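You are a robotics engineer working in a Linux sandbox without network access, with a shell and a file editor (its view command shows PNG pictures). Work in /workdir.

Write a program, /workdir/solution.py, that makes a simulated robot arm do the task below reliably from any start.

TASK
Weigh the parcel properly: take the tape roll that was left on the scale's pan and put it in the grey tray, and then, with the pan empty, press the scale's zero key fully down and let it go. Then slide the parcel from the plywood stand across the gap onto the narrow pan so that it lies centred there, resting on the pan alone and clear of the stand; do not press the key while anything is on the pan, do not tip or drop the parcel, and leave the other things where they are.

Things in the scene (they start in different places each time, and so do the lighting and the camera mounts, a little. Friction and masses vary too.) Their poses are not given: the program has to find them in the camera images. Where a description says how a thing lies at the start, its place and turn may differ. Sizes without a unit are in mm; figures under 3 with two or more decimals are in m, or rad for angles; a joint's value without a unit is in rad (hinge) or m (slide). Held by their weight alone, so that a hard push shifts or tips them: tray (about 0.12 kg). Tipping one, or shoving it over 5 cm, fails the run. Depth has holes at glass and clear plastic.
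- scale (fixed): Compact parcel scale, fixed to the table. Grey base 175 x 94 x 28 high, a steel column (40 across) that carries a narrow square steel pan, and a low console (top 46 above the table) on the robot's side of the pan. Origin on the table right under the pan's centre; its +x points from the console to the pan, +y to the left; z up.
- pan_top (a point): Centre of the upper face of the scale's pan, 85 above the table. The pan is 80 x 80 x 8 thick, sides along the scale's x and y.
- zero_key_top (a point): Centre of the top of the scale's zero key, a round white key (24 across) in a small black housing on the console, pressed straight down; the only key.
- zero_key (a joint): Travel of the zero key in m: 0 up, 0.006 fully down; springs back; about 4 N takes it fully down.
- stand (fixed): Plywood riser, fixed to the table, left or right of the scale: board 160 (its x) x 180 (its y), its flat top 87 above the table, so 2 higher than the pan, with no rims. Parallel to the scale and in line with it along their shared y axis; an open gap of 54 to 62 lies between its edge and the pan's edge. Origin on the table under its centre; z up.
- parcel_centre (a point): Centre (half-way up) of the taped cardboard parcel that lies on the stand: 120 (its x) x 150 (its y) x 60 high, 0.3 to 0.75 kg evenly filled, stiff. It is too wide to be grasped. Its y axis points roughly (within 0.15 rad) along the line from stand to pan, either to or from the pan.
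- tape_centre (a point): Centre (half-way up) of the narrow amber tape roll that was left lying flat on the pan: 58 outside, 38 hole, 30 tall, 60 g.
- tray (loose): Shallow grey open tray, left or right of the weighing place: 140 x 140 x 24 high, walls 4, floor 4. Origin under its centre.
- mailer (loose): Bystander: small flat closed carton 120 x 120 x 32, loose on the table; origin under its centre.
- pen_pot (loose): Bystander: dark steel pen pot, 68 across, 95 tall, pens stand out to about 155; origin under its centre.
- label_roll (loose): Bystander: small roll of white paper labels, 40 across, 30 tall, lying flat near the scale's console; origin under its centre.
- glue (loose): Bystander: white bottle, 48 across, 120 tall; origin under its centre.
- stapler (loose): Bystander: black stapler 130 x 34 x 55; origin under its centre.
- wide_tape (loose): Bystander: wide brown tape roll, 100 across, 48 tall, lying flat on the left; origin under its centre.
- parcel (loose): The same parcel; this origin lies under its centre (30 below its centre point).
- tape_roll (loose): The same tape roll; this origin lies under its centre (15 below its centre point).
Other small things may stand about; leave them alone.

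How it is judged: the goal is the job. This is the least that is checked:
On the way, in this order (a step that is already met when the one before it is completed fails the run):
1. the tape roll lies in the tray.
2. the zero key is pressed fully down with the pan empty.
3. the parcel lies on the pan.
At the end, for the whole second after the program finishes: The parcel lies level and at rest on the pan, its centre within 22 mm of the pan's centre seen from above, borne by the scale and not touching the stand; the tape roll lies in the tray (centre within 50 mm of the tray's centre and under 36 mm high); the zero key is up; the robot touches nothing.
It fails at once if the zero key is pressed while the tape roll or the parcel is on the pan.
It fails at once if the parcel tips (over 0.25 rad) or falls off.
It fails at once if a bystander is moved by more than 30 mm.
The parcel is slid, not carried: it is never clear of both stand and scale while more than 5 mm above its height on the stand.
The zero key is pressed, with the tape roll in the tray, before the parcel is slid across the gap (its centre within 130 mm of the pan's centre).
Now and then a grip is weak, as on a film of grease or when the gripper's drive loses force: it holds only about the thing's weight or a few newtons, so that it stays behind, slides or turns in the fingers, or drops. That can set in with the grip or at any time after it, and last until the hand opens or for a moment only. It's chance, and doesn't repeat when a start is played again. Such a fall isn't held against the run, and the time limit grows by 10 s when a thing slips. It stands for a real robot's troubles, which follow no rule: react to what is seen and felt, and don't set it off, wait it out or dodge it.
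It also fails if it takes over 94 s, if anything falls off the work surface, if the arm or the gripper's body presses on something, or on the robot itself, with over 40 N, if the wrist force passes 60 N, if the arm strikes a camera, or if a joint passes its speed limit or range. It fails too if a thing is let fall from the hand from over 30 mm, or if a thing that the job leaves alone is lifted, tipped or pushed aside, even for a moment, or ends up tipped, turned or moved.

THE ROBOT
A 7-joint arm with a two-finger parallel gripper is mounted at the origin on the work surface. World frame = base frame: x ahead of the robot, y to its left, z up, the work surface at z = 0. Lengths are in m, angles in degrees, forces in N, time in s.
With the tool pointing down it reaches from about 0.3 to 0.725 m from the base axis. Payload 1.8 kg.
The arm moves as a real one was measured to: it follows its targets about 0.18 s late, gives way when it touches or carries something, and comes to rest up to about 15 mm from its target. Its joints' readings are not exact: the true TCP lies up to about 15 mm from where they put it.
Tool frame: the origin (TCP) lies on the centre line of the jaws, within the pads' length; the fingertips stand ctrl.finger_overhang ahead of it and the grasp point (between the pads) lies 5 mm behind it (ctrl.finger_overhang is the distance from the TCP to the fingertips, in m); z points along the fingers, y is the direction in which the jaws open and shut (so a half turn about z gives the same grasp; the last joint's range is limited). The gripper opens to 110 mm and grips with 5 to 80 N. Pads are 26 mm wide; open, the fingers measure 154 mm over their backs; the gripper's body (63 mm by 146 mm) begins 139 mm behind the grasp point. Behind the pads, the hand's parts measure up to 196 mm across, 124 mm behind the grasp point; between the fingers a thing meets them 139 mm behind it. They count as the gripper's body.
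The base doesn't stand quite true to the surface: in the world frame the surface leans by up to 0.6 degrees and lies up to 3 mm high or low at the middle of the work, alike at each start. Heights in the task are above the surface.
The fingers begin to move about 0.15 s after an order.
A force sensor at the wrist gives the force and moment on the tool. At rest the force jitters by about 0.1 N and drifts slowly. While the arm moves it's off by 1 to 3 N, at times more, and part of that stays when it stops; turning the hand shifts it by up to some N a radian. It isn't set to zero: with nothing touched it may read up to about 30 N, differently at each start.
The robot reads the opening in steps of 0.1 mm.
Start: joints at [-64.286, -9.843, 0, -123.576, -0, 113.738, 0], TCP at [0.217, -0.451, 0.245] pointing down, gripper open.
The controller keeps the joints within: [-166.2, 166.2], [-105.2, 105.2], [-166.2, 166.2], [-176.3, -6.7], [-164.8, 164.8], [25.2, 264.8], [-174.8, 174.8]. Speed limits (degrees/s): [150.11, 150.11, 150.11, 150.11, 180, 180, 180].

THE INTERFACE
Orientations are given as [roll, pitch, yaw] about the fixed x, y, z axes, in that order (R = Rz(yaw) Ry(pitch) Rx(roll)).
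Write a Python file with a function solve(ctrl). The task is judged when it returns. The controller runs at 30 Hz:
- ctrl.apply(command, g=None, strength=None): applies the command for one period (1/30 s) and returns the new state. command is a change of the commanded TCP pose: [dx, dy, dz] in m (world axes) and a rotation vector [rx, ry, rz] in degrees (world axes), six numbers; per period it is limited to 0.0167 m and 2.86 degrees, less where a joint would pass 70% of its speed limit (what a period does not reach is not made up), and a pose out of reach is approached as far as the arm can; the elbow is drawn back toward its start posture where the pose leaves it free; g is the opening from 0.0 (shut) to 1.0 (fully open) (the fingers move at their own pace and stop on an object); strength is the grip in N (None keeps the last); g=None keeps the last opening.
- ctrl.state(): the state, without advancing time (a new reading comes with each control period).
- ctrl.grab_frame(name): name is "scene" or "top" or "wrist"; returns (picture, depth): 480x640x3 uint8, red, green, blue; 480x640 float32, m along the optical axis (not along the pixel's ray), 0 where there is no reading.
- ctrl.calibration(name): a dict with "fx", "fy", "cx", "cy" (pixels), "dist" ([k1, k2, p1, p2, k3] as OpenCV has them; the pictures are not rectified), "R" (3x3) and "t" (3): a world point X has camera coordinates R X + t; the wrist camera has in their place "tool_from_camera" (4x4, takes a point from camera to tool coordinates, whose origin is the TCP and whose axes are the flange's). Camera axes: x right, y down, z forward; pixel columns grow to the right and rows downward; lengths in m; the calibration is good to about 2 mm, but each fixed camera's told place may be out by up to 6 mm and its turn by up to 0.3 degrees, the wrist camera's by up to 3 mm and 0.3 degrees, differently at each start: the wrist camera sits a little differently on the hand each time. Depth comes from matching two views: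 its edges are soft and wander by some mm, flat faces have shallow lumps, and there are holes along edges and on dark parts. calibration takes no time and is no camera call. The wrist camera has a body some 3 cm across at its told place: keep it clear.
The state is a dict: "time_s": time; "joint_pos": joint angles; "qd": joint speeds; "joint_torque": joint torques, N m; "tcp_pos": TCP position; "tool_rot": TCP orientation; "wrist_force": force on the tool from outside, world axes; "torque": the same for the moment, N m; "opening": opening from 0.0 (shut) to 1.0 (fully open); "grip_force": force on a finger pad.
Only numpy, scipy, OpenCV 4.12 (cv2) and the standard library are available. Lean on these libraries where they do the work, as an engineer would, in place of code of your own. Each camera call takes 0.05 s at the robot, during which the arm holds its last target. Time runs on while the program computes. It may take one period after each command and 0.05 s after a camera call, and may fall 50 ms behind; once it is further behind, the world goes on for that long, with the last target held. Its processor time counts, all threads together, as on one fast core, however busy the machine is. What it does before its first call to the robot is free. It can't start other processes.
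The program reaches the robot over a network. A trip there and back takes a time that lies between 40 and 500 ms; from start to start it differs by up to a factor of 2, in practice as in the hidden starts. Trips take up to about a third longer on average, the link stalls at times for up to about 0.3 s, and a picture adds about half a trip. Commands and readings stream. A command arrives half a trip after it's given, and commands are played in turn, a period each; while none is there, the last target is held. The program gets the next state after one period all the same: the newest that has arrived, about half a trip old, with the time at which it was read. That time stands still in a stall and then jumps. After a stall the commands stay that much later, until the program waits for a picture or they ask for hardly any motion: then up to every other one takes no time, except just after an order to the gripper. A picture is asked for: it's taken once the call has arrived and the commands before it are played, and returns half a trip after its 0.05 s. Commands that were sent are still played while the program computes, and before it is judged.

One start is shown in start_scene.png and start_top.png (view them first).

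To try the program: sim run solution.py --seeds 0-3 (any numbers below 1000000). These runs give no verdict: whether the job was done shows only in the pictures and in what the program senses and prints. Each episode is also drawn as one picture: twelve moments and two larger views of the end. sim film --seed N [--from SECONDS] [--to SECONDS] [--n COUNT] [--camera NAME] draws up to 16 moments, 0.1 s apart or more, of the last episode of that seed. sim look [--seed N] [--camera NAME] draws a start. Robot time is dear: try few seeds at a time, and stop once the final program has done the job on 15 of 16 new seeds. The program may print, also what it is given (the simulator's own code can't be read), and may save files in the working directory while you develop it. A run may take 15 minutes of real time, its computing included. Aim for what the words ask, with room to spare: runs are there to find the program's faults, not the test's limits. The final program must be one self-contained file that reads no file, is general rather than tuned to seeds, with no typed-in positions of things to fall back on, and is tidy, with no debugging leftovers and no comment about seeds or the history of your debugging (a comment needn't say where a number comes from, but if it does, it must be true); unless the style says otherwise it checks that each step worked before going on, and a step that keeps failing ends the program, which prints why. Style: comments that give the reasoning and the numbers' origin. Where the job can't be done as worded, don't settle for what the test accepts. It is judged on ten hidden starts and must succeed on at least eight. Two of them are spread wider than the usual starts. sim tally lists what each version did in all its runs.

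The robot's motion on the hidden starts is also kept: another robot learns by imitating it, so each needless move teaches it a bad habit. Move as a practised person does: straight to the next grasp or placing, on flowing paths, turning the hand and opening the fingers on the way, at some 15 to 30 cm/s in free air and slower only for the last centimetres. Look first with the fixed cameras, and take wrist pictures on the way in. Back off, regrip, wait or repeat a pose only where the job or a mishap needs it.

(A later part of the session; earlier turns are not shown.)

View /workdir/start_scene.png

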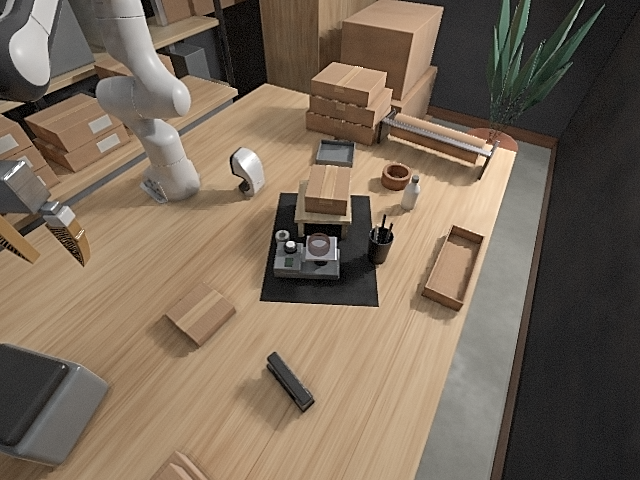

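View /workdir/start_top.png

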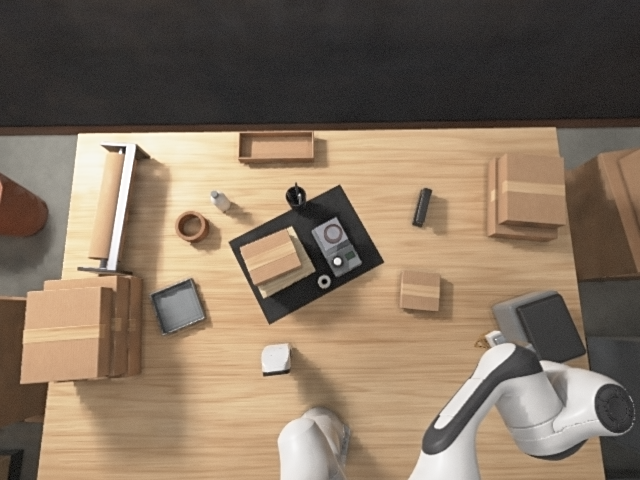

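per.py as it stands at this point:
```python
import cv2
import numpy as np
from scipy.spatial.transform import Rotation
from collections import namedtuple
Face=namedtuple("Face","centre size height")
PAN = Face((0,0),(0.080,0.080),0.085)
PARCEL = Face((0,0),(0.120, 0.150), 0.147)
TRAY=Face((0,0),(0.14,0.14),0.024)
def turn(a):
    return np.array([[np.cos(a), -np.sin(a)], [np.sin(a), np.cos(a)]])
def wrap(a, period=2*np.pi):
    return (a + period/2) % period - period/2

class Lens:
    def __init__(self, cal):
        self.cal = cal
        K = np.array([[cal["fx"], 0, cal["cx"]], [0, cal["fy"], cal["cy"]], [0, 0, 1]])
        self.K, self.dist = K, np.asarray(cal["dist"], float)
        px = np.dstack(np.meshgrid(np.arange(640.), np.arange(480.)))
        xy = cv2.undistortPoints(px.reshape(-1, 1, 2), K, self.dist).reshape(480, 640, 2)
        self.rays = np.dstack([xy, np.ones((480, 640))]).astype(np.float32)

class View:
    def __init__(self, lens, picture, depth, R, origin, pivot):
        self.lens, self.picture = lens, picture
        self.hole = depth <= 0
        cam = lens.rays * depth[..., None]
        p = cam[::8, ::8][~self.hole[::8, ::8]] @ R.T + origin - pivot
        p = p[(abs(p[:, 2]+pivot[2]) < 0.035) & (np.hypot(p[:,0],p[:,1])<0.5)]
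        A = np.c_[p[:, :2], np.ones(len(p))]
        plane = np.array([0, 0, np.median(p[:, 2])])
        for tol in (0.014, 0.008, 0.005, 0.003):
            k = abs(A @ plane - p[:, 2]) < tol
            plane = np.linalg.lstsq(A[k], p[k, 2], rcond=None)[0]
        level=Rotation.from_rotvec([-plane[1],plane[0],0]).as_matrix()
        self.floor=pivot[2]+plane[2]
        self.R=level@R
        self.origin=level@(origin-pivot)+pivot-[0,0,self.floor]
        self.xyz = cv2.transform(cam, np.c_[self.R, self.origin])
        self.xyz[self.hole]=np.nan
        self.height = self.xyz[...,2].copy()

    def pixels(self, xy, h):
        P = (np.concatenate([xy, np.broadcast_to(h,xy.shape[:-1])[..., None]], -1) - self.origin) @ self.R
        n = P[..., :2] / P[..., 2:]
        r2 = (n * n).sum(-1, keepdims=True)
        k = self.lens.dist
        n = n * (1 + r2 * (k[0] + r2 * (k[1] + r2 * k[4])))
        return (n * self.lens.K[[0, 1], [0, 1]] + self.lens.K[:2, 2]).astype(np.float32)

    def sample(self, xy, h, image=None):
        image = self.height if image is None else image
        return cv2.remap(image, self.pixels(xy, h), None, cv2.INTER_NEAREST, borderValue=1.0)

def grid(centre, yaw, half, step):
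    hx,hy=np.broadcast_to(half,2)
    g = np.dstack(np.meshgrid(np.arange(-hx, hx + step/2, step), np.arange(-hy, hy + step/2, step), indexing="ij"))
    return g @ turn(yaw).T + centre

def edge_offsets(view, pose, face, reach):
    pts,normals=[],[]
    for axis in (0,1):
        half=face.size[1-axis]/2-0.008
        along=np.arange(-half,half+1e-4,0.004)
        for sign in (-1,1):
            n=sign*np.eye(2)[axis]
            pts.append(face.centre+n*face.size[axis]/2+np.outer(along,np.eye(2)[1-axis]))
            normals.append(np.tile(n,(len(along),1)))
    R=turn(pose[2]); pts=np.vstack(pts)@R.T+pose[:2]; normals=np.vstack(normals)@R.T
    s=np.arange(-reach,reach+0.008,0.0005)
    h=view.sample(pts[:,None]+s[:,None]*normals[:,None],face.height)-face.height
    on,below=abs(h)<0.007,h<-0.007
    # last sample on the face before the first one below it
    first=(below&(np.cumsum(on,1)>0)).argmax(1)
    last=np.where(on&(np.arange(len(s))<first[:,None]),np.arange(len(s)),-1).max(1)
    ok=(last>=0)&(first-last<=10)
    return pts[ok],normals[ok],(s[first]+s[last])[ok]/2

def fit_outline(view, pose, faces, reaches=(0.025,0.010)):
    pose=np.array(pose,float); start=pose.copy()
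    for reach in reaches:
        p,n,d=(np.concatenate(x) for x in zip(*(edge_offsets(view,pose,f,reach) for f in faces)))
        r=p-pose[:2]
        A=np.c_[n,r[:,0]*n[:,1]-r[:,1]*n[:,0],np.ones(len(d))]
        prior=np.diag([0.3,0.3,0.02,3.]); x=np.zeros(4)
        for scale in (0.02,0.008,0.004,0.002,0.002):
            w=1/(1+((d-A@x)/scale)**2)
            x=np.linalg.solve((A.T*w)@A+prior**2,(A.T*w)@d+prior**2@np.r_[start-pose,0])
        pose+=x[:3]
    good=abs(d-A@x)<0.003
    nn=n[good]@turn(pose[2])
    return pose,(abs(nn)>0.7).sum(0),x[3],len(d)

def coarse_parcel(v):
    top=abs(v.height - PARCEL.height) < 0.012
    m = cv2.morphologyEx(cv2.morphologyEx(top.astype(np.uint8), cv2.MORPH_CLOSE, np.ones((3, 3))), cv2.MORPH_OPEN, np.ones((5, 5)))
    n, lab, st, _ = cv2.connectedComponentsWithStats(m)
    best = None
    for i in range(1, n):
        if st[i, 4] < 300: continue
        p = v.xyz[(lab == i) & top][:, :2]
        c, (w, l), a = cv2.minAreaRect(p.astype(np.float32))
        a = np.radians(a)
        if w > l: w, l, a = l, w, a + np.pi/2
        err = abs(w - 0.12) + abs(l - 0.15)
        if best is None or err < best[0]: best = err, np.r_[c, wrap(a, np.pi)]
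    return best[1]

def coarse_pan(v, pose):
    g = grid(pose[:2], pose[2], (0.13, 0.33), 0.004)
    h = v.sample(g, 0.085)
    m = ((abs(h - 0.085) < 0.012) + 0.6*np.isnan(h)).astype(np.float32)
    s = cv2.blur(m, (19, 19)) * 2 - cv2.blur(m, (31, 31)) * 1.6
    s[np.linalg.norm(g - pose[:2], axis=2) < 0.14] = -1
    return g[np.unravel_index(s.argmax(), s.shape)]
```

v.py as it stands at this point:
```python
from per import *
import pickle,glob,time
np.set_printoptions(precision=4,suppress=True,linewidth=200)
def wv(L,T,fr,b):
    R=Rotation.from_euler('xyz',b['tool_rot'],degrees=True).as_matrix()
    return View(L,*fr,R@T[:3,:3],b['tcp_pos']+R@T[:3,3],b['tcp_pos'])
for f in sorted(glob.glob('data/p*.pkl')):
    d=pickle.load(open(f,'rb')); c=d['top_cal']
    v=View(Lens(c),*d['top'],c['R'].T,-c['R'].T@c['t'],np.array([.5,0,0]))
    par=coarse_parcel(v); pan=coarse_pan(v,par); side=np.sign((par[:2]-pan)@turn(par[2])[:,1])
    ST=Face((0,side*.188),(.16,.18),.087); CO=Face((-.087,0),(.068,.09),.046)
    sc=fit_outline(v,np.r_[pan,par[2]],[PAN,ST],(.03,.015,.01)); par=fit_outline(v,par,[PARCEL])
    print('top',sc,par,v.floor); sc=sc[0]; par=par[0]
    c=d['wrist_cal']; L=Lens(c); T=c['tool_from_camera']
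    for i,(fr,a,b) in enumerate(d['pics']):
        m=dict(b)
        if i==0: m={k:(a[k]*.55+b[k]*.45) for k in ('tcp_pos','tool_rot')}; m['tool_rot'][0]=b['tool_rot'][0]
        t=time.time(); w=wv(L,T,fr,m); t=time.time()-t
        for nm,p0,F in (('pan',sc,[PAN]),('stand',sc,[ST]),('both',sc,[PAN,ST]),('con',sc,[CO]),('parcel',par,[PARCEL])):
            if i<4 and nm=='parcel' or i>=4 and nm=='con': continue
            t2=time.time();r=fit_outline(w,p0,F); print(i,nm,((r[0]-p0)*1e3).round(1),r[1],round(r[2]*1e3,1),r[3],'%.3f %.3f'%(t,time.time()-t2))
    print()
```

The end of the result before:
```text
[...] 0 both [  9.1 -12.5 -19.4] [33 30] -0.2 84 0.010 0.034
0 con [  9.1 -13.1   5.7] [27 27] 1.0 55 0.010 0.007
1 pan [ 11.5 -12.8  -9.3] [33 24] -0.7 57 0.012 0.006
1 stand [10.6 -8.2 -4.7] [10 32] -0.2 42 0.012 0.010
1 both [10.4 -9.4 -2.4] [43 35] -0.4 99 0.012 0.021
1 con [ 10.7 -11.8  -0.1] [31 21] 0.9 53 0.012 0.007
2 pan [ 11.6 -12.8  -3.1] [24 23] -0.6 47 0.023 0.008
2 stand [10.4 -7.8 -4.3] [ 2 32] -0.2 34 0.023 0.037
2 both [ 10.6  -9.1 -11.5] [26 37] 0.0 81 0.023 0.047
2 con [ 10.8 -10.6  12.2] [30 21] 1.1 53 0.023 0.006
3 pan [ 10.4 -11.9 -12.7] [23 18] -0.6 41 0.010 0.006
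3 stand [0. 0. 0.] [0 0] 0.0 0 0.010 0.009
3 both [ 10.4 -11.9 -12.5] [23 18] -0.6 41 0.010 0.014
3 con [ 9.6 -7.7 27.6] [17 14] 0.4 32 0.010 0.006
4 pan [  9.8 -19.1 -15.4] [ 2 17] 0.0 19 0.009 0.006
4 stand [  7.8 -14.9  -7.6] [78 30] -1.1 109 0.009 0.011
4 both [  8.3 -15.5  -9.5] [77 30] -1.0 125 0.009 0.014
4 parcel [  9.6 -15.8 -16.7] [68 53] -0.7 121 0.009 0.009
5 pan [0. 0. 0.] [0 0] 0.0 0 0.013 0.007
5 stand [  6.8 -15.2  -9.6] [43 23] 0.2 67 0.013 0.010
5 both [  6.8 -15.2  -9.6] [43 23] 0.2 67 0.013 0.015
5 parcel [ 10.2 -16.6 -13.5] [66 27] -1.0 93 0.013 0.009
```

```bash
cd /workdir; cat > solution.py <<'E'
"""Weigh the parcel: tape roll into the tray, zero the scale, slide the parcel onto the pan.

The top camera gives the layout. The joints misplace the TCP by up to 15 mm, so each
target is measured again with the wrist camera on the way in: that picture carries the
same error as the arm does there, and the two cancel.

Units are m, rad, N and s. A pose on the table is (x, y, yaw). A hand pose is
(x, y, z, yaw, tilt): the TCP, the heading of the tool's x axis (the camera's side), and
how far the fingers lean from straight down toward that heading.
"""
from collections import namedtuple

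import cv2
import numpy as np
from scipy.spatial import ConvexHull
from scipy.spatial.transform import Rotation

# A level rectangular face: its centre in the owner's frame, its sides, its height.
Face = namedtuple("Face", "centre size height")
# The roll's centre from above, the height of what it rests on, and the direction in
# which it would roll (None when it lies flat).
Tape = namedtuple("Tape", "xy support rolling")

# Sizes from the task's description.
PAN = Face((0, 0), (0.080, 0.080), 0.085)
STAND = Face((0, 0), (0.160, 0.180), 0.087)
PARCEL = Face((0, 0), (0.120, 0.150), 0.147)
STAND_DISTANCE = 0.188          # centre to centre, with the 54 to 62 mm gap at its middle
TRAY_HALF, TRAY_RIM, TRAY_FLOOR = 0.070, 0.024, 0.004
TAPE_RADIUS, TAPE_BORE, TAPE_TALL = 0.029, 0.019, 0.030
KEY_RADIUS, KEY_TRAVEL = 0.012, 0.006
FULL_OPENING, PAD_HALF = 0.110, 0.013
# The scale's shape as measured in wrist pictures.
CONSOLE = Face((-0.087, 0), (0.068, 0.090), 0.046)
KEY_HEIGHT = 0.067

PERIOD = 1 / 30
CRUISE, APPROACH, CREEP = 0.27, 0.15, 0.05     # free air, near things, last centimetres
TURN_RATE = 1.3                 # the controller allows 1.5 rad/s
WRIST_RANGE = np.radians(160)   # hand yaw about the arm's bearing; joint 7 ends at 175 deg
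CLEARANCE = 0.035               # in transit: 15 mm of reading error plus rounded corners
GRIP = 25.0                     # some 40 times the roll's weight
GRASP_GAP = 0.084               # 13 mm to spare on each side of the roll
TRIES = 4


class Failure(Exception):
    """A step that cannot be completed; the message says why."""


def turn(angle):
    c, s = np.cos(angle), np.sin(angle)
    return np.array([[c, -s], [s, c]])


def heading(angle):
    return np.array([np.cos(angle), np.sin(angle)])


def wrap(angle, period=2 * np.pi):
    return (angle + period / 2) % period - period / 2


def local(pose, xy):
    """A world point in the frame of a pose."""
    return (xy - pose[:2]) @ turn(pose[2])


def grid(centre, yaw, half, step):
    """World xy of a regular grid; its first index runs along the heading `yaw`."""
    axes = [np.arange(-round(h / step), round(h / step) + 1) * step
            for h in np.broadcast_to(half, 2)]
    return np.dstack(np.meshgrid(*axes, indexing="ij")) @ turn(yaw).T + centre


def mean_over(image, region):
    """At each cell, the image's mean over a region centred there."""
    kernel = (region / region.sum()).astype(np.float32)
    return cv2.filter2D(image.astype(np.float32), -1, kernel, borderType=cv2.BORDER_CONSTANT)


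def ring(inner, outer, step):
    r = np.linalg.norm(grid(0, 0, outer, step), axis=2)
    return (r >= inner) & (r <= outer)


def peak(cells, score, within=0.01):
    """Centre of the cells that score about the best, and that score."""
    best = cells[np.unravel_index(score.argmax(), score.shape)]
    top = (score >= score.max() - within) & (np.linalg.norm(cells - best, axis=2) < 0.01)
    return cells[top].mean(0), score.max()


# ---------------------------------------------------------------- seeing

class Lens:
    """A camera's calibration, with the ray of each pixel."""

    def __init__(self, cal):
        self.cal = cal
        self.focal = np.array([cal["fx"], cal["fy"]])
        self.centre = np.array([cal["cx"], cal["cy"]])
        self.K = np.array([[cal["fx"], 0, cal["cx"]], [0, cal["fy"], cal["cy"]], [0, 0, 1]])
        self.dist = np.asarray(cal["dist"], float)
        pixels = np.dstack(np.meshgrid(np.arange(640.0), np.arange(480.0)))
        xy = cv2.undistortPoints(pixels.reshape(-1, 1, 2), self.K, self.dist)
        self.rays = np.dstack([xy.reshape(480, 640, 2), np.ones((480, 640))]).astype(np.float32)


class View:
    """One picture, with world x, y and the height above the table for each pixel.

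    The joints misread the hand's lean by a degree or two, so the view is turned about
    `pivot` until the table is level. `floor` is the table's z in the arm's readings.
    """

    def __init__(self, lens, frame, rotation, origin, pivot):
        self.lens = lens
        self.picture, self.depth = frame
        self.hole = self.depth <= 0
        points = lens.rays * self.depth[..., None]
        p = points[::8, ::8][~self.hole[::8, ::8]] @ rotation.T + origin - pivot
        p = p[(abs(p[:, 2] + pivot[2]) < 0.035) & (np.hypot(p[:, 0], p[:, 1]) < 0.5)]
        if len(p) < 100:
            raise Failure("a camera does not see the table")
        A = np.c_[p[:, :2], np.ones(len(p))]
        plane = np.array([0, 0, np.median(p[:, 2])])
        for tolerance in (0.014, 0.008, 0.005, 0.003):
            near = abs(A @ plane - p[:, 2]) < tolerance
            plane = np.linalg.lstsq(A[near], p[near, 2], rcond=None)[0]
        level = Rotation.from_rotvec([-plane[1], plane[0], 0]).as_matrix()
        self.floor = pivot[2] + plane[2]
        self.rotation = level @ rotation
        self.origin = level @ (origin - pivot) + pivot - [0, 0, self.floor]
        self.xyz = cv2.transform(points, np.c_[self.rotation, self.origin])
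        self.xyz[self.hole] = np.nan
        self.height = self.xyz[..., 2].copy()

    def sample(self, xy, height, image=None):
        """What shows where the points xy at this height would be: by default the height
        seen there (NaN in a hole; 1 outside the picture, as if hidden by something tall)."""
        p = (np.dstack([xy, np.full(xy.shape[:2], height)]) - self.origin) @ self.rotation
        n = p[..., :2] / p[..., 2:]
        r2 = n[..., :1] ** 2 + n[..., 1:] ** 2
        k1, k2, _, _, k3 = self.lens.dist
        pixels = n * (1 + r2 * (k1 + r2 * (k2 + r2 * k3))) * self.lens.focal + self.lens.centre
        return cv2.remap(self.height if image is None else image, pixels.astype(np.float32),
                         None, cv2.INTER_NEAREST, borderValue=1.0)

    def onto(self, mask, height):
        """World xy where the rays of the masked pixels meet a level plane."""
        rays = self.lens.rays[mask] @ self.rotation.T
        return self.origin[:2] + rays[:, :2] * (height - self.origin[2]) / rays[:, 2:]


def rectangle(points):
    """Pose, short side and long side of the box round the points; its y is the long way."""
    centre, (short, long), angle = cv2.minAreaRect(points.astype(np.float32))
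    if short > long:
        short, long, angle = long, short, angle + 90
    return np.r_[centre, wrap(np.radians(angle), np.pi)], short, long


def edge_offsets(view, pose, face, reach):
    """Scan outward across a face's expected outline for the step down at its true edge.

    Returns the outline points where a step shows, their normals, and the step's offset.
    Stretches hidden by something taller show no step and so drop out.
    """
    points, normals = [], []
    for axis in (0, 1):
        half = face.size[1 - axis] / 2 - 0.008          # the corners are blurred
        along = np.outer(np.arange(-half, half + 1e-4, 0.004), np.eye(2)[1 - axis])
        for normal in (np.eye(2)[axis], -np.eye(2)[axis]):
            points.append(face.centre + normal * face.size[axis] / 2 + along)
            normals.append(np.tile(normal, (len(along), 1)))
    points = np.vstack(points) @ turn(pose[2]).T + pose[:2]
    normals = np.vstack(normals) @ turn(pose[2]).T
    s = np.arange(-reach, reach + 0.008, 0.0005)
    rise = view.sample(points[:, None] + s[:, None] * normals[:, None], face.height) - face.height
    on, below = abs(rise) < 0.007, rise < -0.007
    index = np.arange(len(s))
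    first_below = (below & (on.cumsum(1) > 0)).argmax(1)
    last_on = np.where(on & (index < first_below[:, None]), index, -1).max(1)
    found = (last_on >= 0) & (first_below - last_on <= 10)      # at most 5 mm of edge hole
    return points[found], normals[found], (s[first_below] + s[last_on])[found] / 2


def fit_outline(view, guess, faces):
    """Refine a pose so that the faces' outlines lie on the edges seen.

    Soft depth edges shrink a face evenly, so a shrinkage is fitted too. A weak pull toward
    the guess holds whatever the visible edges leave open. Also returns the number of
    agreeing edge points (one per 4 mm) along the worse-seen of the two axes.
    """
    pose = np.array(guess, float)
    pull = np.diag([0.3, 0.3, 0.02, 3.0]) ** 2
    for reach in (0.030, 0.015, 0.010):
        scans = [edge_offsets(view, pose, face, reach) for face in faces]
        points, normals, offsets = (np.concatenate(part) for part in zip(*scans))
        arms = points - pose[:2]
        A = np.c_[normals, arms[:, 0] * normals[:, 1] - arms[:, 1] * normals[:, 0],
                  np.ones(len(offsets))]
        change = np.zeros(4)
        for scale in (0.020, 0.008, 0.004, 0.002, 0.002):       # tightening Cauchy weights
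            weighted = A.T / (1 + ((offsets - A @ change) / scale) ** 2)
            change = np.linalg.solve(weighted @ A + pull,
                                     weighted @ offsets + pull @ np.r_[guess - pose, 0])
        pose += change[:3]
    agreeing = normals[abs(offsets - A @ change) < 0.003] @ turn(pose[2])
    return pose, (abs(agreeing) > 0.7).sum(0).min()


def find_parcel(view):
    """The patch at the parcel's height that is nearest to the parcel's size."""
    top = abs(view.height - PARCEL.height) < 0.012
    mask = cv2.morphologyEx(top.astype(np.uint8), cv2.MORPH_CLOSE, np.ones((3, 3)))
    mask = cv2.morphologyEx(mask, cv2.MORPH_OPEN, np.ones((5, 5)))
    _, labels, stats, _ = cv2.connectedComponentsWithStats(mask)
    boxes = [rectangle(view.xyz[(labels == i) & top][:, :2])
             for i in np.flatnonzero(stats[:, cv2.CC_STAT_AREA] > 300)[1:]]
    misfits = [abs(np.subtract(box[1:], PARCEL.size)).sum() for box in boxes]
    if min(misfits, default=1) > 0.04:
        raise Failure("the parcel is not to be seen")
    return fit_outline(view, boxes[np.argmin(misfits)][0], [PARCEL])[0]


def find_scale(view, parcel):
    """The scale's pose and the side of it (+1 left, -1 right) that the stand is on.

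    The pan is a lone square patch at its height, with the roll as a hole in it, off one
    end of the parcel.
    """
    cells = grid(parcel[:2], parcel[2], (0.13, 0.33), 0.004)
    seen = view.sample(cells, PAN.height)
    patch = (abs(seen - PAN.height) < 0.012) + 0.6 * np.isnan(seen)
    score = mean_over(patch, np.ones((19, 19))) - 0.8 * mean_over(patch, np.ones((31, 31)))
    score[abs(local(parcel, cells)[..., 1]) < 0.14] = -1
    pan, quality = peak(cells, score)
    if quality < 0.3:
        raise Failure("the scale's pan is not to be seen")
    # The console lies toward the robot, so the scale's +x points away from it.
    yaw = parcel[2] if heading(parcel[2]) @ pan > 0 else wrap(parcel[2] + np.pi)
    side = np.sign(local(np.r_[pan, yaw], parcel[:2])[1])
    stand = STAND._replace(centre=(0, side * STAND_DISTANCE))
    return fit_outline(view, np.r_[pan, yaw], [PAN, CONSOLE, stand])[0], side


def find_tray(view, centre, half, yaws, step):
    """Best match for a thin square rim with low ground on both sides and grey within."""
    cells = grid(centre, 0, np.add(half, TRAY_HALF + 0.02), step)
    seen = view.sample(cells, TRAY_RIM - 0.004)
    open_to_view = seen < 0.045                 # anything taller hides the tray: no vote
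    raised = np.where(open_to_view, np.clip(seen / 0.016, 0, 1) - 0.5, 0)
    colour = view.sample(cells, TRAY_RIM - 0.004, view.picture)
    grey = (cv2.cvtColor(colour, cv2.COLOR_RGB2HSV)[..., 1] < 55) & (seen < 0.012)
    base = 0.5 * mean_over(grey, ring(0, 0.055, step))
    base[(abs(cells - centre) > half).any(2)] = -2
    matches = []
    for yaw in yaws:
        off_rim = abs(abs(grid(0, -yaw, 0.12, step)).max(2) - (TRAY_HALF - 0.002))
        rim, beside = off_rim < 0.003, (off_rim > 0.007) & (off_rim < 0.015)
        kernel = (rim / rim.sum() - beside / beside.sum()).astype(np.float32)
        xy, score = peak(cells, cv2.filter2D(raised.astype(np.float32), -1, kernel) + base)
        matches.append((score, np.r_[xy, yaw]))
    score, pose = max(matches, key=lambda match: match[0])
    return pose, score


def find_key(view, scale, step):
    """The key: a bright disc that stands above a dark surround on the console, or None."""
    cells = grid(scale[:2] + turn(scale[2]) @ CONSOLE.centre, scale[2], 0.065, step)
    seen = view.sample(cells, KEY_HEIGHT)
    colour = view.sample(cells, KEY_HEIGHT, view.picture).min(2)
    on_console = (seen > CONSOLE.height - 0.006) & (seen < KEY_HEIGHT + 0.008)
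    if not on_console.any():
        return None
    white = np.percentile(colour[on_console], 98)
    keylike = (on_console & (seen > KEY_HEIGHT - 0.007)) * np.minimum(colour / max(white, 1), 1)
    score = (mean_over(keylike, ring(0, KEY_RADIUS, step))
             - mean_over(keylike, ring(KEY_RADIUS + 0.002, KEY_RADIUS + 0.007, step)))
    xy, quality = peak(cells, score)
    return xy if quality > 0.35 else None


def flat_tape(view, near, support):
    """The roll lying flat near a point, or None.

    The clear roll leaves a hole in the depth. Where it truly lies, its ring falls within
    the hole at its foot, middle and top alike, and the hole ends just outside it.
    """
    step = 0.001
    cells = grid(near, 0, 0.075, step)
    holes = np.mean([np.isnan(view.sample(cells, support + share * TAPE_TALL))
                     for share in (0.05, 0.5, 0.95)], axis=0)
    score = (mean_over(holes, ring(TAPE_BORE + 0.001, TAPE_RADIUS, step))
             - 0.3 * mean_over(holes, ring(TAPE_RADIUS, TAPE_RADIUS + 0.008, step))
             - 0.3 * mean_over(holes, ring(0, TAPE_BORE, step)))
    xy, quality = peak(cells, score)
    return Tape(xy, support, None) if quality > 0.6 else None


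def stray_tape(view):
    """The roll wherever and however it has landed, or None: a reddish hole of its size.

    Dark things leave holes too, but grey ones, and the holes along edges are thin.
    """
    red, blue = (cv2.blur(view.picture[..., i].astype(np.float32), (3, 3)) for i in (0, 2))
    close_up = view.origin[2] < 0.6
    mask = cv2.morphologyEx((view.hole & (red > 1.1 * blue + 3)).astype(np.uint8),
                            cv2.MORPH_OPEN, np.ones((5, 5) if close_up else (2, 2)))
    _, labels, stats, _ = cv2.connectedComponentsWithStats(mask)
    areas = stats[1:, cv2.CC_STAT_AREA]
    for i in np.argsort(-areas)[:12]:
        blob = labels == i + 1
        # Readings nearer than 0.245 are the robot's own fingers.
        around = (cv2.dilate(blob.astype(np.uint8), np.ones((9, 9))) > 0) & (view.depth > 0.245)
        if areas[i] < 60 or not around.any():
            continue
        support = float(np.percentile(view.height[around], 60))
        if not -0.015 < support < PARCEL.height + 0.015:
            continue
        box, short, long = rectangle(view.onto(blob, support + TAPE_TALL / 2))
        if not (0.024 < short < 0.080 and 0.048 < long < 0.100 and np.hypot(*box[:2]) < 0.9):
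            continue
        flat = flat_tape(view, box[:2], support)
        if flat:
            return flat
        box = rectangle(view.onto(blob, support + TAPE_RADIUS))[0]
        return Tape(box[:2], support, box[2] + np.pi / 2)
    return None


class Clutter:
    """The tops of everything on the table, for keeping the hand clear."""

    def __init__(self, view, tcp):
        p = view.xyz[view.height > 0.012]
        p = p[(np.hypot(p[:, 0], p[:, 1]) > 0.17) & (np.hypot(p[:, 0], p[:, 1]) < 0.95)]
        # Drop the arm itself: what is as high as the hand, on the way from base to hand.
        along = np.clip(p[:, :2] @ tcp[:2] / (tcp[:2] @ tcp[:2]), 0, 1)
        by_arm = np.linalg.norm(p[:, :2] - np.outer(along, tcp[:2]), axis=1) < 0.25
        p = p[~(by_arm & (p[:, 2] > tcp[2] - 0.06))]
        p = p[np.argsort(-p[:, 2])]
        cell = np.round(p[:, :2] / 0.008).astype(int) @ [1000, 1]
        self.points = p[np.unique(cell, return_index=True)[1]]

    def tip_heights(self, line):
        """How high the fingertips must be at each xy, however the hand is turned.

        The hand counts as a cone: 60 mm in radius at the tips, 115 mm from 110 mm up.
        """
        low, high = line.min(0) - 0.13, line.max(0) + 0.13
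        p = self.points[((self.points[:, :2] > low) & (self.points[:, :2] < high)).all(1)]
        distance = np.hypot(line[:, :1] - p[:, 0], line[:, 1:] - p[:, 1])
        underside = np.interp(distance, [0.060, 0.115, 0.130], [0, 0.11, 0.5])
        return np.max(p[:, 2] - underside, axis=1, initial=0) + CLEARANCE

    def room(self, xy, tips, yaw, gap):
        """Sideways room, up to 30 mm, round the hand pointing down with its tips there."""
        p = self.points[np.linalg.norm(self.points[:, :2] - xy, axis=1) < 0.16]
        x, y = local(np.r_[xy, yaw], p[:, :2]).T
        rise = p[:, 2] - tips
        # Wedge-shaped fingers, their slides and the body, and the camera: the middle and
        # half-length along x, the half-width along y, and the height at which each begins.
        parts = [(0, PAD_HALF, gap / 2 + 0.004 + np.clip(rise / 3, 0, 0.04), 0.008),
                 (0, 0.035, 0.098, 0.11), (0.066, 0.020, 0.040, 0.18)]
        return min(np.min(np.maximum(abs(x - middle) - length, abs(y) - width)[rise > start],
                          initial=0.03) for middle, length, width, start in parts)

    def best_yaw(self, xy, tips, gap, yaw, choices=None):
        """The yaw in the wrist's range that gives room with the least turn from `yaw`."""
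        if choices is None:
            choices = yaw + np.radians(np.arange(-180, 181, 10))
        choices = [c for c in choices if abs(c - np.arctan2(xy[1], xy[0])) < WRIST_RANGE - 0.2]
        return max(choices, key=lambda c: self.room(xy, tips, c, gap) - 0.005 * abs(c - yaw))


# ---------------------------------------------------------------- moving

def orientation(hand):
    return Rotation.from_euler("ZYX", [hand[3], -hand[4], np.pi])


class Robot:
    """Smooth paths with the arm's resting error trimmed out, and the cameras."""

    # Paths are averaged over 0.43 s, which rounds their corners and eases starts and stops.
    BLEND = np.hanning(15)[1:-1] / np.hanning(15).sum()

    def __init__(self, ctrl):
        self.ctrl = ctrl
        self.lenses = {name: Lens(ctrl.calibration(name)) for name in ("top", "scene", "wrist")}
        self.state = ctrl.state()
        self.hand = np.r_[self.state["tcp_pos"], np.radians(self.state["tool_rot"][2]), 0]
        self.trim = np.zeros(3)
        self.velocity = np.zeros(3)
        self.history = [(self.state["time_s"], *self.hand[:3])]
        self.forces = [np.array(self.state["wrist_force"])]
        self.trip = np.inf
        self.opening = None

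    @property
    def tcp(self):
        return np.array(self.state["tcp_pos"])

    @property
    def gap(self):
        return self.state["opening"] * FULL_OPENING

    def force(self, periods=3):
        return np.mean(self.forces[-periods:], axis=0)

    def set_gap(self, gap):
        """The order goes out with the next command, so the fingers move on the way."""
        self.opening = gap / FULL_OPENING

    def step(self, hand, trim_axes=(1, 1, 1)):
        """Send one period's command."""
        trim = np.clip(self.trim + self.trim_change() * trim_axes, -0.025, 0.025)
        shift = hand[:3] + trim - self.hand[:3] - self.trim
        spin = (orientation(hand) * orientation(self.hand).inv()).as_rotvec(degrees=True)
        before = self.state
        self.state = self.ctrl.apply(np.r_[shift, spin], self.opening, GRIP)
        self.hand, self.trim = np.array(hand), trim
        self.history = self.history[-60:] + [(before["time_s"], *hand[:3])]
        self.forces = self.forces[-10:] + [np.array(self.state["wrist_force"])]
        elapsed = self.state["time_s"] - before["time_s"]
        self.velocity = (self.tcp - before["tcp_pos"]) / elapsed if elapsed > 0 else None

    def trim_change(self):
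        """Integral action on the error that the arm's known lateness does not explain.

        Along the way of motion that error can't be told from a late link, so only the part
        across it counts, and little of that at speed. Gain times delay is 0.6, which keeps
        the loop well damped. In a stall (no velocity) there is nothing new to go by.
        """
        if self.velocity is None:
            return np.zeros(3)
        delay = 0.19 + self.trip
        times, *track = np.transpose(self.history)
        expected = np.array([np.interp(self.state["time_s"] - delay, times, x) for x in track])
        error = expected - self.tcp
        flow = (self.hand[:3] - expected) / delay
        way = max(flow, self.velocity, key=np.linalg.norm)
        speed = np.linalg.norm(way)
        if speed > 0.012:
            error -= way * (error @ way) / speed ** 2
        return error * 0.6 / delay * PERIOD / (1 + (speed / 0.12) ** 4)

    def move(self, legs, until=None, trim_axes=(1, 1, 1)):
        """Flow through (hand pose, speed) legs. True if `until` cut the move short."""
        path = [self.hand]
        for hand, speed in legs:
            change = hand - path[-1]
            time = max(np.linalg.norm(change[:3]) / speed, abs(change[3:]).max() / TURN_RATE)
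            path += list(np.linspace(path[-1], hand, int(np.ceil(time / PERIOD)) + 1)[1:])
        width = len(self.BLEND)
        path = np.pad(path, ((width - 2, width - 2), (0, 0)), "edge")
        for i in range(len(path) - width + 1):
            self.step(self.BLEND @ path[i:i + width], trim_axes)
            if until and until():
                return True
        return False

    def hold(self, seconds, until=None, trim_axes=(1, 1, 1)):
        """Keep the target for this long plus a trip of the link, or until the test holds."""
        for _ in range(round((seconds + self.trip) / PERIOD)):
            if until and until():
                return True
            self.step(self.hand, trim_axes)
        return False

    def brake(self):
        """Ease to a stop from a move that was cut short."""
        stride = np.subtract(self.history[-1], self.history[-2])[1:]
        for share in np.linspace(1, 0, 8)[1:-1]:
            self.step(self.hand + np.r_[stride * share, 0, 0])

    def slower_than(self, speed):
        return self.velocity is not None and np.linalg.norm(self.velocity) < speed

    def look(self, name):
        lens = self.lenses[name]
        if name == "wrist":
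            # A picture's moment is known to some 30 ms: about 1 mm at this speed.
            self.hold(0.6, lambda: self.slower_than(0.04)
                      and np.linalg.norm(self.tcp - self.hand[:3]) < 0.03)
        before = self.ctrl.state()
        frame = self.ctrl.grab_frame(name)
        self.state = after = self.ctrl.state()
        # The call takes 0.05 s and one and a half trips; the quickest one had no stall.
        self.trip = min(self.trip, np.clip((after["time_s"] - before["time_s"] - 0.05) / 1.5,
                                           0.04, 0.5))
        self.history.append((after["time_s"], *self.hand[:3]))
        if name != "wrist":
            rotation = np.transpose(lens.cal["R"])
            return View(lens, frame, rotation, -rotation @ lens.cal["t"], np.array([0.5, 0, 0]))
        # The picture is taken about two thirds of the way between the two readings.
        tcp = np.average([before["tcp_pos"], after["tcp_pos"]], axis=0, weights=[1, 2])
        tool = Rotation.from_euler("xyz", [before["tool_rot"], after["tool_rot"]], degrees=True)
        tool = tool.mean([1, 2]).as_matrix()
        mount = np.asarray(lens.cal["tool_from_camera"])
        return View(lens, frame, tool @ mount[:3, :3], tcp + tool @ mount[:3, 3], tcp)


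# ---------------------------------------------------------------- the job

class Job:
    def __init__(self, ctrl):
        self.robot = robot = Robot(ctrl)
        self.overhang = ctrl.finger_overhang
        view = robot.look("top")
        self.floor = view.floor
        self.parcel = find_parcel(view)
        self.scale, self.side = find_scale(view, self.parcel)
        self.stand = STAND._replace(centre=(0, self.side * STAND_DISTANCE))
        self.tray, quality = find_tray(view, (0.48, 0), (0.28, 0.60),
                                       np.radians(np.arange(0, 90, 7.5)), 0.004)
        if quality < 0.5:
            raise Failure("the tray is not to be seen")
        self.tape = flat_tape(view, self.scale[:2], PAN.height)
        key = find_key(view, self.scale, 0.002)
        if self.tape is None or key is None:
            raise Failure("the tape roll or the zero key is not to be seen")
        self.key = local(self.scale, key)
        self.clutter = Clutter(view, robot.tcp)
        # One yaw serves for grasp, key and push: the jaws open along the scale, clear of
        # the parcel, and the camera's side faces the way the parcel will go.
        self.work_yaw = self.reachable(self.scale[2] - self.side * np.pi / 2, self.scale[:2])

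    @staticmethod
    def reachable(yaw, xy):
        """This yaw, or the same line of jaws half a turn round if joint 7 needs that."""
        bearing = np.arctan2(xy[1], xy[0])
        off = wrap(yaw - bearing)
        return bearing + (off if abs(off) < WRIST_RANGE else wrap(off + np.pi))

    def pose(self, xy, tips, yaw, tilt=0.0):
        """The hand pose that has the fingertips at this height above the table."""
        return np.r_[xy, self.floor + tips + self.overhang, yaw, tilt]

    def wrist_view(self):
        view = self.robot.look("wrist")
        self.floor = view.floor
        return view

    def travel(self, goal, lift=0.0, first=(), until=None):
        """Go to a pose: straight as seen from above, and over whatever lies between like a
        taut string. The hand first runs the legs `first`, then rises at least `lift`."""
        start = first[-1][0] if first else self.robot.hand
        share = np.linspace(0, 1, 40)
        path = start + np.outer(share, goal - start)
        needed = self.clutter.tip_heights(path[:, :2]) + self.floor + self.overhang
        z = np.maximum(path[:, 2], needed)
        z[0] = max(z[0], start[2] + lift)
        corners = ConvexHull(np.r_[np.c_[share, z], [[0, -1], [1, -1]]]).vertices
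        corners = np.sort(corners[corners < len(share)])
        path[:, 2] = np.interp(share, share[corners], z[corners])
        legs = [(path[i], CRUISE if i else APPROACH) for i in corners]
        return self.robot.move([*first, *legs, (goal, APPROACH)], until)

    def pushing_back(self, direction, limit):
        """A test for a force over `limit` in this direction, counted from now."""
        zero = self.robot.force(6)
        return lambda: (self.robot.force() - zero) @ direction > limit

    # ------------------------------------------------------------ tape roll

    def holds_tape(self):
        """The jaws stand apart by more than half the roll's least size, 30 mm."""
        return self.robot.gap > TAPE_TALL / 2

    def in_tray(self, tape):
        # Flat on the tray's floor the roll's centre can be 37 mm off the middle each way.
        return (abs(local(self.tray, tape.xy)).max() < 0.040
                and tape.support < TRAY_FLOOR + 0.008)

    def grasp_yaw(self, tape):
        if np.linalg.norm(tape.xy - self.scale[:2]) < 0.04 and tape.rolling is None:
            return self.work_yaw
        choices = None if tape.rolling is None else tape.rolling + np.pi * np.arange(-2.5, 3)
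        return self.clutter.best_yaw(tape.xy, tape.support + 0.007, GRASP_GAP,
                                     self.robot.hand[3], choices)

    def measure_station(self, view):
        """Refine the scale's pose from right above it, and the width of the gap."""
        scale, seen = fit_outline(view, self.scale, [PAN, CONSOLE])
        if seen < 12:
            return
        stand = fit_outline(view, scale, [self.stand])[0]
        distance = self.side * (self.stand.centre[1] + local(scale, stand[:2])[1])
        distance = np.clip(distance, STAND_DISTANCE - 0.004, STAND_DISTANCE + 0.004)
        self.stand = STAND._replace(centre=(0, self.side * distance))
        self.parcel[:2] += scale[:2] - self.scale[:2]
        self.scale = scale

    def grasp_tape(self):
        """Take hold of the roll. True if the fingers feel it."""
        robot, tape = self.robot, self.tape
        robot.set_gap(GRASP_GAP)
        self.travel(self.pose(tape.xy, tape.support + 0.08, self.grasp_yaw(tape)))
        view = self.wrist_view()
        if np.linalg.norm(tape.xy - self.scale[:2]) < 0.04:
            self.measure_station(view)
            tape = flat_tape(view, self.scale[:2], PAN.height) or stray_tape(view)
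        else:
            tape = stray_tape(view)
        if tape is None:
            return False
        self.tape = tape
        # The tips go to 7 mm above the support, so 23 mm of pad bear on a flat roll.
        grasp = self.pose(tape.xy, tape.support + 0.007, self.grasp_yaw(tape))
        above = grasp + [0, 0, 0.045 if tape.rolling is None else 0.065, 0, 0]
        blocked = self.pushing_back([0, 0, 1], 10)
        if robot.move([(above, APPROACH), (grasp + [0, 0, 0.012, 0, 0], 0.10), (grasp, CREEP)],
                      blocked):
            return False
        robot.hold(0.5, lambda: np.linalg.norm(robot.tcp - grasp[:3]) < 0.005)
        robot.set_gap(0)
        firm = robot.hold(1.0, lambda: robot.state["grip_force"] > 0.6 * GRIP, (0, 0, 0))
        return firm and self.holds_tape()

    def put_tape_in_tray(self):
        """Carry the roll over and set it down. True if it is then seen in the tray."""
        robot = self.robot
        tips = TRAY_FLOOR + 0.008
        release_gap = 2 * TAPE_RADIUS + 0.018

        def lost():
            return not self.holds_tape()

        yaw = self.clutter.best_yaw(self.tray[:2], TRAY_RIM + 0.005, release_gap, robot.hand[3])
        if self.travel(self.pose(self.tray[:2], 0.085, yaw), lift=0.03, until=lost):
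            robot.brake()
            return False
        view = self.wrist_view()
        tray, quality = find_tray(view, self.tray[:2], (0.035, 0.035),
                                  self.tray[2] + np.radians([-4, 0, 4]), 0.002)
        if quality > 0.2:
            self.tray = tray
        # A roll that has slid in the fingers touches down early; the force tells.
        down = self.pose(self.tray[:2], tips, yaw)
        touched = self.pushing_back([0, 0, 1], 6)
        robot.move([(down + [0, 0, 0.04, 0, 0], APPROACH), (down + [0, 0, 0.015, 0, 0], 0.10),
                    (down, CREEP)], lambda: touched() or lost())
        robot.hold(0.4, lambda: touched() or lost() or robot.tcp[2] < down[2] + 0.003)
        if lost():
            return False
        robot.set_gap(release_gap)
        robot.hold(0.6, lambda: robot.gap > release_gap - 0.008, (0, 0, 0))
        view = robot.look("wrist")
        tape = flat_tape(view, self.tray[:2], TRAY_FLOOR)
        return tape is not None and self.in_tray(tape)

    def search_tape(self):
        """After a mishap: let go, rise, and find the roll again."""
        robot = self.robot
        robot.set_gap(GRASP_GAP)
        robot.hold(0.6, lambda: robot.gap > GRASP_GAP - 0.008)
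        lookout = robot.hand.copy()
        lookout[2] = max(lookout[2], self.pose(lookout[:2], 0.2, 0)[2])
        robot.move([(lookout, APPROACH)])
        # If the arm hides the roll from all three cameras, swing it aside.
        for swing in (0, 0.4, -0.4):
            if swing:
                swing *= -np.sign(lookout[1])
                self.travel(np.r_[turn(swing) @ lookout[:2], lookout[2], lookout[3] + swing, 0])
            for camera in ("wrist", "top", "scene"):
                tape = stray_tape(robot.look(camera))
                if tape:
                    return tape
        raise Failure("the tape roll got away and is not to be seen")

    def clear_pan(self):
        for _ in range(TRIES):
            if self.grasp_tape() and self.put_tape_in_tray():
                return
            self.tape = self.search_tape()
            print(f"{self.robot.state['time_s']:.1f} s: the roll was not delivered; found again:",
                  self.tape)
            if self.in_tray(self.tape):
                return
            if not 0.28 < np.hypot(*self.tape.xy) < 0.77:
                raise Failure("the tape roll has landed out of reach")
        raise Failure(f"the tape roll is not in the tray after {TRIES} tries")

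    # ------------------------------------------------------------ zero key

    def zero_scale(self):
        robot, yaw = self.robot, self.work_yaw
        for _ in range(TRIES):
            key = self.scale[:2] + turn(self.scale[2]) @ self.key
            # From 20 mm short of the key the camera sees it past the shut fingertips.
            hover = self.pose(key - 0.02 * heading(yaw), KEY_HEIGHT + 0.065, yaw)
            clear_at = self.pose(key, TRAY_RIM + 0.03, yaw)[2]

            def shut_when_clear():
                if robot.tcp[2] > clear_at:
                    robot.set_gap(0)

            self.travel(hover, lift=0.055, until=shut_when_clear)
            view = self.wrist_view()
            if flat_tape(view, self.scale[:2], PAN.height):
                raise Failure("the pan is not empty, so the key must not be pressed")
            key = find_key(view, self.scale, 0.001)
            if key is not None:
                self.key = local(self.scale, key)
                if self.press(key):
                    return
            print(f"{robot.state['time_s']:.1f} s: the key was not pressed home; trying again")
        raise Failure(f"the zero key did not go fully down in {TRIES} tries")

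    def press(self, key):
        """Press until the key's stop is felt. True if that came at the right height."""
        robot = self.robot
        top = self.pose(key, KEY_HEIGHT, self.work_yaw)
        robot.move([(top + [0, 0, 0.035, 0, 0], APPROACH), (top + [0, 0, 0.012, 0, 0], 0.10),
                    (top - [0, 0, 0.004, 0, 0], CREEP), (top - [0, 0, 0.03, 0, 0], 0.025)],
                   self.pushing_back([0, 0, 1], 7), (1, 1, 0))
        robot.hold(0.2, trim_axes=(0, 0, 0))
        print("press", top[2] - robot.tcp[2], robot.tcp[:2] - key)
        return True

    # ------------------------------------------------------------ parcel

    def pusher(self, parcel, quarter, standoff, tips):
        """The hand pose with its fingertips `standoff` behind one side of the parcel.

        `quarter` counts quarter turns from the parcel's x to the way of the push. The
        fingers lean 0.2 rad into the push so that only their tips touch.
        """
        way, tilt = parcel[2] + quarter * np.pi / 2, 0.2
        lead = PAD_HALF * np.cos(tilt) + self.overhang * np.sin(tilt)
        xy = parcel[:2] - (PARCEL.size[quarter % 2] / 2 + lead + standoff) * heading(way)
        yaw = self.reachable(way, self.parcel[:2] - 0.11 * heading(way))
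        return self.pose(xy, tips, yaw, tilt * np.sign(np.cos(yaw - way)))

    def slide(self, quarter, goal):
        """Push the parcel to the goal pose with both fingertips, which also steer it.

        The push is low: friction times its height shifts the load forward, and the parcel
        must not nose down in the 13 mm that its centre has to spare before its front is
        over the pan.
        """
        robot = self.robot
        tips = STAND.height + 0.012
        start = self.pusher(self.parcel, quarter, 0, tips)
        end = self.pusher(goal, quarter, 0, tips)
        way = np.r_[heading(goal[2] + quarter * np.pi / 2), 0]
        ease = end + (start - end) * min(1, 0.02 / np.linalg.norm((end - start)[:2]))
        # Sliding 0.75 kg takes under 8 N; far more than that is a snag.
        snagged, landed = self.pushing_back(-way, 20), self.pushing_back([0, 0, 1], 15)

        def stuck():
            return snagged() or landed()

        if not robot.move([(self.pusher(self.parcel, quarter, 0.022, tips + 0.025), APPROACH),
                           (self.pusher(self.parcel, quarter, 0.018, tips), 0.10),
                           (start, CREEP), (ease, 0.09), (end, 0.04)], stuck):
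            robot.hold(1.0, lambda: stuck() or (end[:3] - robot.tcp) @ way < 0.002)
        # Let go backward before rising, so that the fingers do not drag the parcel up.
        here = np.r_[robot.tcp[:2], robot.hand[2:]]
        self.parcel = goal + np.r_[(here - end)[:2], 0]
        back = here - np.r_[0.025 * way, 0, 0]
        robot.move([(back, 0.10), (back + np.r_[-0.01 * way[:2], 0.085, 0, 0], APPROACH)])

    def measure_parcel(self):
        """Find the parcel in a wrist picture; return the view."""
        view = self.wrist_view()
        self.parcel, seen = fit_outline(view, self.parcel, [PARCEL])
        if seen < 10:
            raise Failure("the parcel is not where it should be")
        return view

    def load_parcel(self):
        robot = self.robot
        self.parcel[2] = self.scale[2] + wrap(self.parcel[2] - self.scale[2], np.pi)
        quarter, goal = -int(self.side), self.scale
        for _ in range(TRIES):
            clear_at = self.pose(goal[:2], PAN.height + 0.015, 0)[2]

            def spread_when_clear():
                # Tips 80 mm apart keep the parcel's centre of friction well between them.
                if robot.tcp[2] > clear_at:
                    robot.set_gap(0.080)

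            self.travel(self.pusher(self.parcel, quarter, 0.025, PARCEL.height + CLEARANCE),
                        until=spread_when_clear)
            self.measure_parcel()
            self.slide(quarter, goal)
            view = self.measure_parcel()
            # The parcel hides the pan now; the console and the stand show where it is.
            self.scale, seen = fit_outline(view, self.scale, [CONSOLE, self.stand])
            error = local(self.parcel, self.scale[:2])
            print(f"{robot.state['time_s']:.1f} s: parcel off the pan's centre by",
                  np.round(error * 1000, 1), "mm", seen, self.parcel[2] - self.scale[2])
            # Within 12 mm it also clears the stand, which is at least 19 mm off when centred.
            if np.linalg.norm(error) < 0.012:
                return
            quarter = round(np.arctan2(error[1], error[0]) / (np.pi / 2))
            goal = np.r_[self.scale[:2], self.parcel[2]]
        raise Failure(f"the parcel is not centred on the pan after {TRIES} pushes")


def solve(ctrl):
    try:
        job = Job(ctrl)
        job.clear_pan()
        job.zero_scale()
        job.load_parcel()
        print("Done: roll in the tray, scale zeroed, parcel on the pan.")
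    except Failure as failure:
        print("Stopped:", failure)
E
cat > off.py <<'E'
from solution import *
import pickle,glob,time
np.set_printoptions(precision=4,suppress=True,linewidth=200)
for f in sorted(glob.glob('data/s*.pkl')):
    d=pickle.load(open(f,'rb')); c=d['top_cal']; L=Lens(c); T=[time.time()]
    v=View(L,d['top'],c['R'].T,-c['R'].T@c['t'],np.array([.5,0,0])); T.append(time.time())
    p=find_parcel(v); T.append(time.time()); s,side=find_scale(v,p); T.append(time.time())
    tr=find_tray(v,(0.48, 0), (0.28, 0.60),np.radians(np.arange(0, 90, 7.5)), 0.004); T.append(time.time())
    tp=flat_tape(v,s[:2],.085); k=find_key(v,s,.002); T.append(time.time()); cl=Clutter(v,d['state']['tcp_pos']); T.append(time.time())
    print(s,side,local(s,p[:2]),round(p[2]-s[2],3),tr,local(s,tp.xy),local(s,k),len(cl.points),np.diff(T).round(3))
    c=d['scene_cal']; v2=View(Lens(c),d['scene'],c['R'].T,-c['R'].T@c['t'],np.array([.5,0,0]))
    print('   ',tp.xy,stray_tape(v),stray_tape(v2),[round(cl.room(tr[0][:2],.03,y,.076),3) for y in (0,.8,1.57,2.4,-1.57)])
for f in sorted(glob.glob('data/p*.pkl')):
    d=pickle.load(open(f,'rb'));c=d['wrist_cal']; L=Lens(c); T=c['tool_from_camera']
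    for fr,a,b in d['pics'][1:4]:
        R=Rotation.from_euler('xyz',b['tool_rot'],degrees=True).as_matrix()
        w=View(L,fr,R@T[:3,:3],b['tcp_pos']+R@T[:3,3],b['tcp_pos'])
        s,n=fit_outline(w,np.r_[d['pan'],d['py']],[PAN,CONSOLE]); k=find_key(w,s,.001)
        print(s,n,flat_tape(w,s[:2],.085),stray_tape(w),k if k is None else local(s,k))
E
OMP_NUM_THREADS=1 OPENBLAS_NUM_THREADS=1 python3 off.py
```

```text
[ 0.6122 -0.0104 -0.3292] -1.0 [ 0.001 -0.182] -0.086 (array([ 0.376 , -0.452 ,  1.1781]), np.float32(1.1260679)) [0.0042 0.0021] [-0.085  0.022] 4332 [0.011 0.012 0.019 0.116 0.015 0.011]
    [ 0.6169 -0.0097] None Tape(xy=array([ 0.6209, -0.0117]), support=0.08382952958345413, rolling=np.float64(2.0771500357809827)) [np.float64(0.02), np.float64(0.03), np.float64(0.024), np.float64(0.022), np.float64(0.024)]
[ 0.5845 -0.0173 -0.4304] -1.0 [-0.0128 -0.1833] 0.098 (array([0.536 , 0.312 , 0.9163]), np.float32(1.0884182)) [ 0.0035 -0.0028] [-0.083  0.021] 4379 [0.005 0.01  0.015 0.113 0.015 0.011]
    [ 0.5865 -0.0213] Tape(xy=array([-0.0627, -0.8232]), support=-0.003525747684761882, rolling=np.float64(0.027212893662378335)) None [np.float64(0.03), np.float64(0.03), np.float64(0.03), np.float64(0.03), np.float64(0.03)]
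[ 0.5967 -0.0079 -0.5786] -1.0 [ 0.0013 -0.1886] 0.116 (array([0.356 , 0.392 , 1.4399]), np.float32(1.1185446)) [ 0.0071 -0.0008] [-0.081  0.025] 4333 [0.004 0.009 0.015 0.108 0.015 0.01 ]
    [ 0.6022 -0.0124] Tape(xy=array([ 0.6025, -0.0123]), support=0.08428750932216644, rolling=None) Tape(xy=array([ 0.6008, -0.0166]), support=0.08400174975395203, rolling=np.float64(2.062192657834662)) [np.float64(0.03), np.float64(0.03), np.float64(0.03), np.float64(0.03), np.float64(0.03)]
[0.6174 0.2375 0.3376] -1.0 [-0.0036 -0.1886] -0.001 (array([ 0.512, -0.28 ,  0.   ]), np.float32(1.0283465)) [ 0.0023 -0.004 ] [-0.083  0.022] 4476 [0.004 0.01  0.014 0.102 0.015 0.011]
    [0.6209 0.2345] None Tape(xy=array([0.6334, 0.2067]), support=0.0841621682047844, rolling=np.float64(1.84250753411813)) [np.float64(0.03), np.float64(0.03), np.float64(0.03), np.float64(0.03), np.float64(0.03)]
[0.5782 0.0429 0.1072] 1.0 [0.0122 0.1974] -0.025 (array([ 0.38  , -0.32  ,  0.1309]), np.float32(1.0848751)) [0.0028 0.0022] [-0.083  0.022] 4403 [0.004 0.009 0.014 0.104 0.014 0.011]
    [0.5807 0.0454] Tape(xy=array([0.0139, 0.8574]), support=-0.010970783419907093, rolling=np.float64(0.01886018434777803)) Tape(xy=array([0.5807, 0.044 ]), support=0.07785341888666153, rolling=np.float64(3.028093787936687)) [np.float64(0.03), np.float64(0.03), np.float64(0.03), np.float64(0.03), np.float64(0.03)]
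[ 0.5365  0.0548 -0.0216] -1.0 [-0.0028 -0.1872] 0.112 (array([0.476, 0.404, 0.   ]), np.float32(1.1305232)) [0.0073 0.0018] [-0.085  0.022] 4404 [0.004 0.009 0.014 0.103 0.014 0.011]
    [0.5438 0.0565] None Tape(xy=array([0.4999, 0.1391]), support=0.00569888623431325, rolling=np.float64(0.6078510058972366)) [np.float64(0.03), np.float64(0.03), np.float64(0.03), np.float64(0.03), np.float64(0.03)]
[ 0.4995 -0.1752  0.0903] 1.0 [0.0112 0.1947] -0.129 (array([0.348, 0.32 , 0.   ]), np.float32(1.0518801)) [-0.0037  0.0038] [-0.085  0.022] 4463 [0.004 0.011 0.014 0.1   0.014 0.012]
    [ 0.4955 -0.1717] Tape(xy=array([ 0.4956, -0.1717]), support=0.08503272384405136, rolling=None) Tape(xy=array([ 0.4805, -0.1526]), support=0.05557478591799736, rolling=None) [np.float64(0.03), np.float64(0.03), np.float64(0.03), np.float64(0.03), np.float64(0.03)]
[ 0.7088  0.0426 -0.3874] -1.0 [ 0.0078 -0.1773] 0.139 (array([0.408 , 0.328 , 0.3927]), np.float32(1.17048)) [ 0.01   -0.0039] [-0.083  0.022] 4396 [0.004 0.009 0.014 0.101 0.015 0.01 ]
    [0.7166 0.0352] None None [np.float64(0.03), np.float64(0.03), np.float64(0.03), np.float64(0.03), np.float64(0.03)]
[ 0.5856 -0.0263 -0.4508] 43 Tape(xy=array([ 0.5841, -0.0313]), support=0.085, rolling=None) Tape(xy=array([ 0.5841, -0.0312]), support=0.08485300838947296, rolling=None) [-0.0845  0.021 ]
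[ 0.5866 -0.0262 -0.4468] 41 Tape(xy=array([ 0.5849, -0.0305]), support=0.085, rolling=None) Tape(xy=array([ 0.585 , -0.0305]), support=0.08469219505786896, rolling=None) [-0.0855  0.0205]
[ 0.5854 -0.0245 -0.4486] 31 Tape(xy=array([ 0.5858, -0.0292]), support=0.085, rolling=None) Tape(xy=array([ 0.5856, -0.0294]), support=0.08451101928949356, rolling=None) [-0.0845  0.021 ]
[ 0.598  -0.0159 -0.6141] 45 Tape(xy=array([ 0.5987, -0.0206]), support=0.085, rolling=None) Tape(xy=array([ 0.5987, -0.0203]), support=0.08493492007255554, rolling=None) [-0.085   0.0215]
[ 0.5989 -0.0162 -0.6147] 42 Tape(xy=array([ 0.5991, -0.0204]), support=0.085, rolling=None) Tape(xy=array([ 0.599 , -0.0201]), support=0.08484964817762375, rolling=None) [-0.085   0.0215]
[ 0.598  -0.0141 -0.62  ] 31 Tape(xy=array([ 0.6   , -0.0186]), support=0.085, rolling=None) Tape(xy=array([ 0.6   , -0.0192]), support=0.08468150347471237, rolling=None) [-0.0845  0.021 ]
[0.6297 0.2245 0.3114] 45 Tape(xy=array([0.6302, 0.2175]), support=0.085, rolling=None) Tape(xy=array([0.6301, 0.2181]), support=0.0849742516875267, rolling=None) [-0.085  0.021]
[0.6303 0.2248 0.3151] 43 Tape(xy=array([0.6303, 0.2178]), support=0.085, rolling=None) Tape(xy=array([0.6301, 0.2175]), support=0.08489380031824112, rolling=None) [-0.085  0.021]
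[0.6286 0.2255 0.3066] 31 Tape(xy=array([0.631 , 0.2189]), support=0.085, rolling=None) Tape(xy=array([0.6308, 0.2192]), support=0.084842748939991, rolling=None) [-0.0829  0.0222]
```

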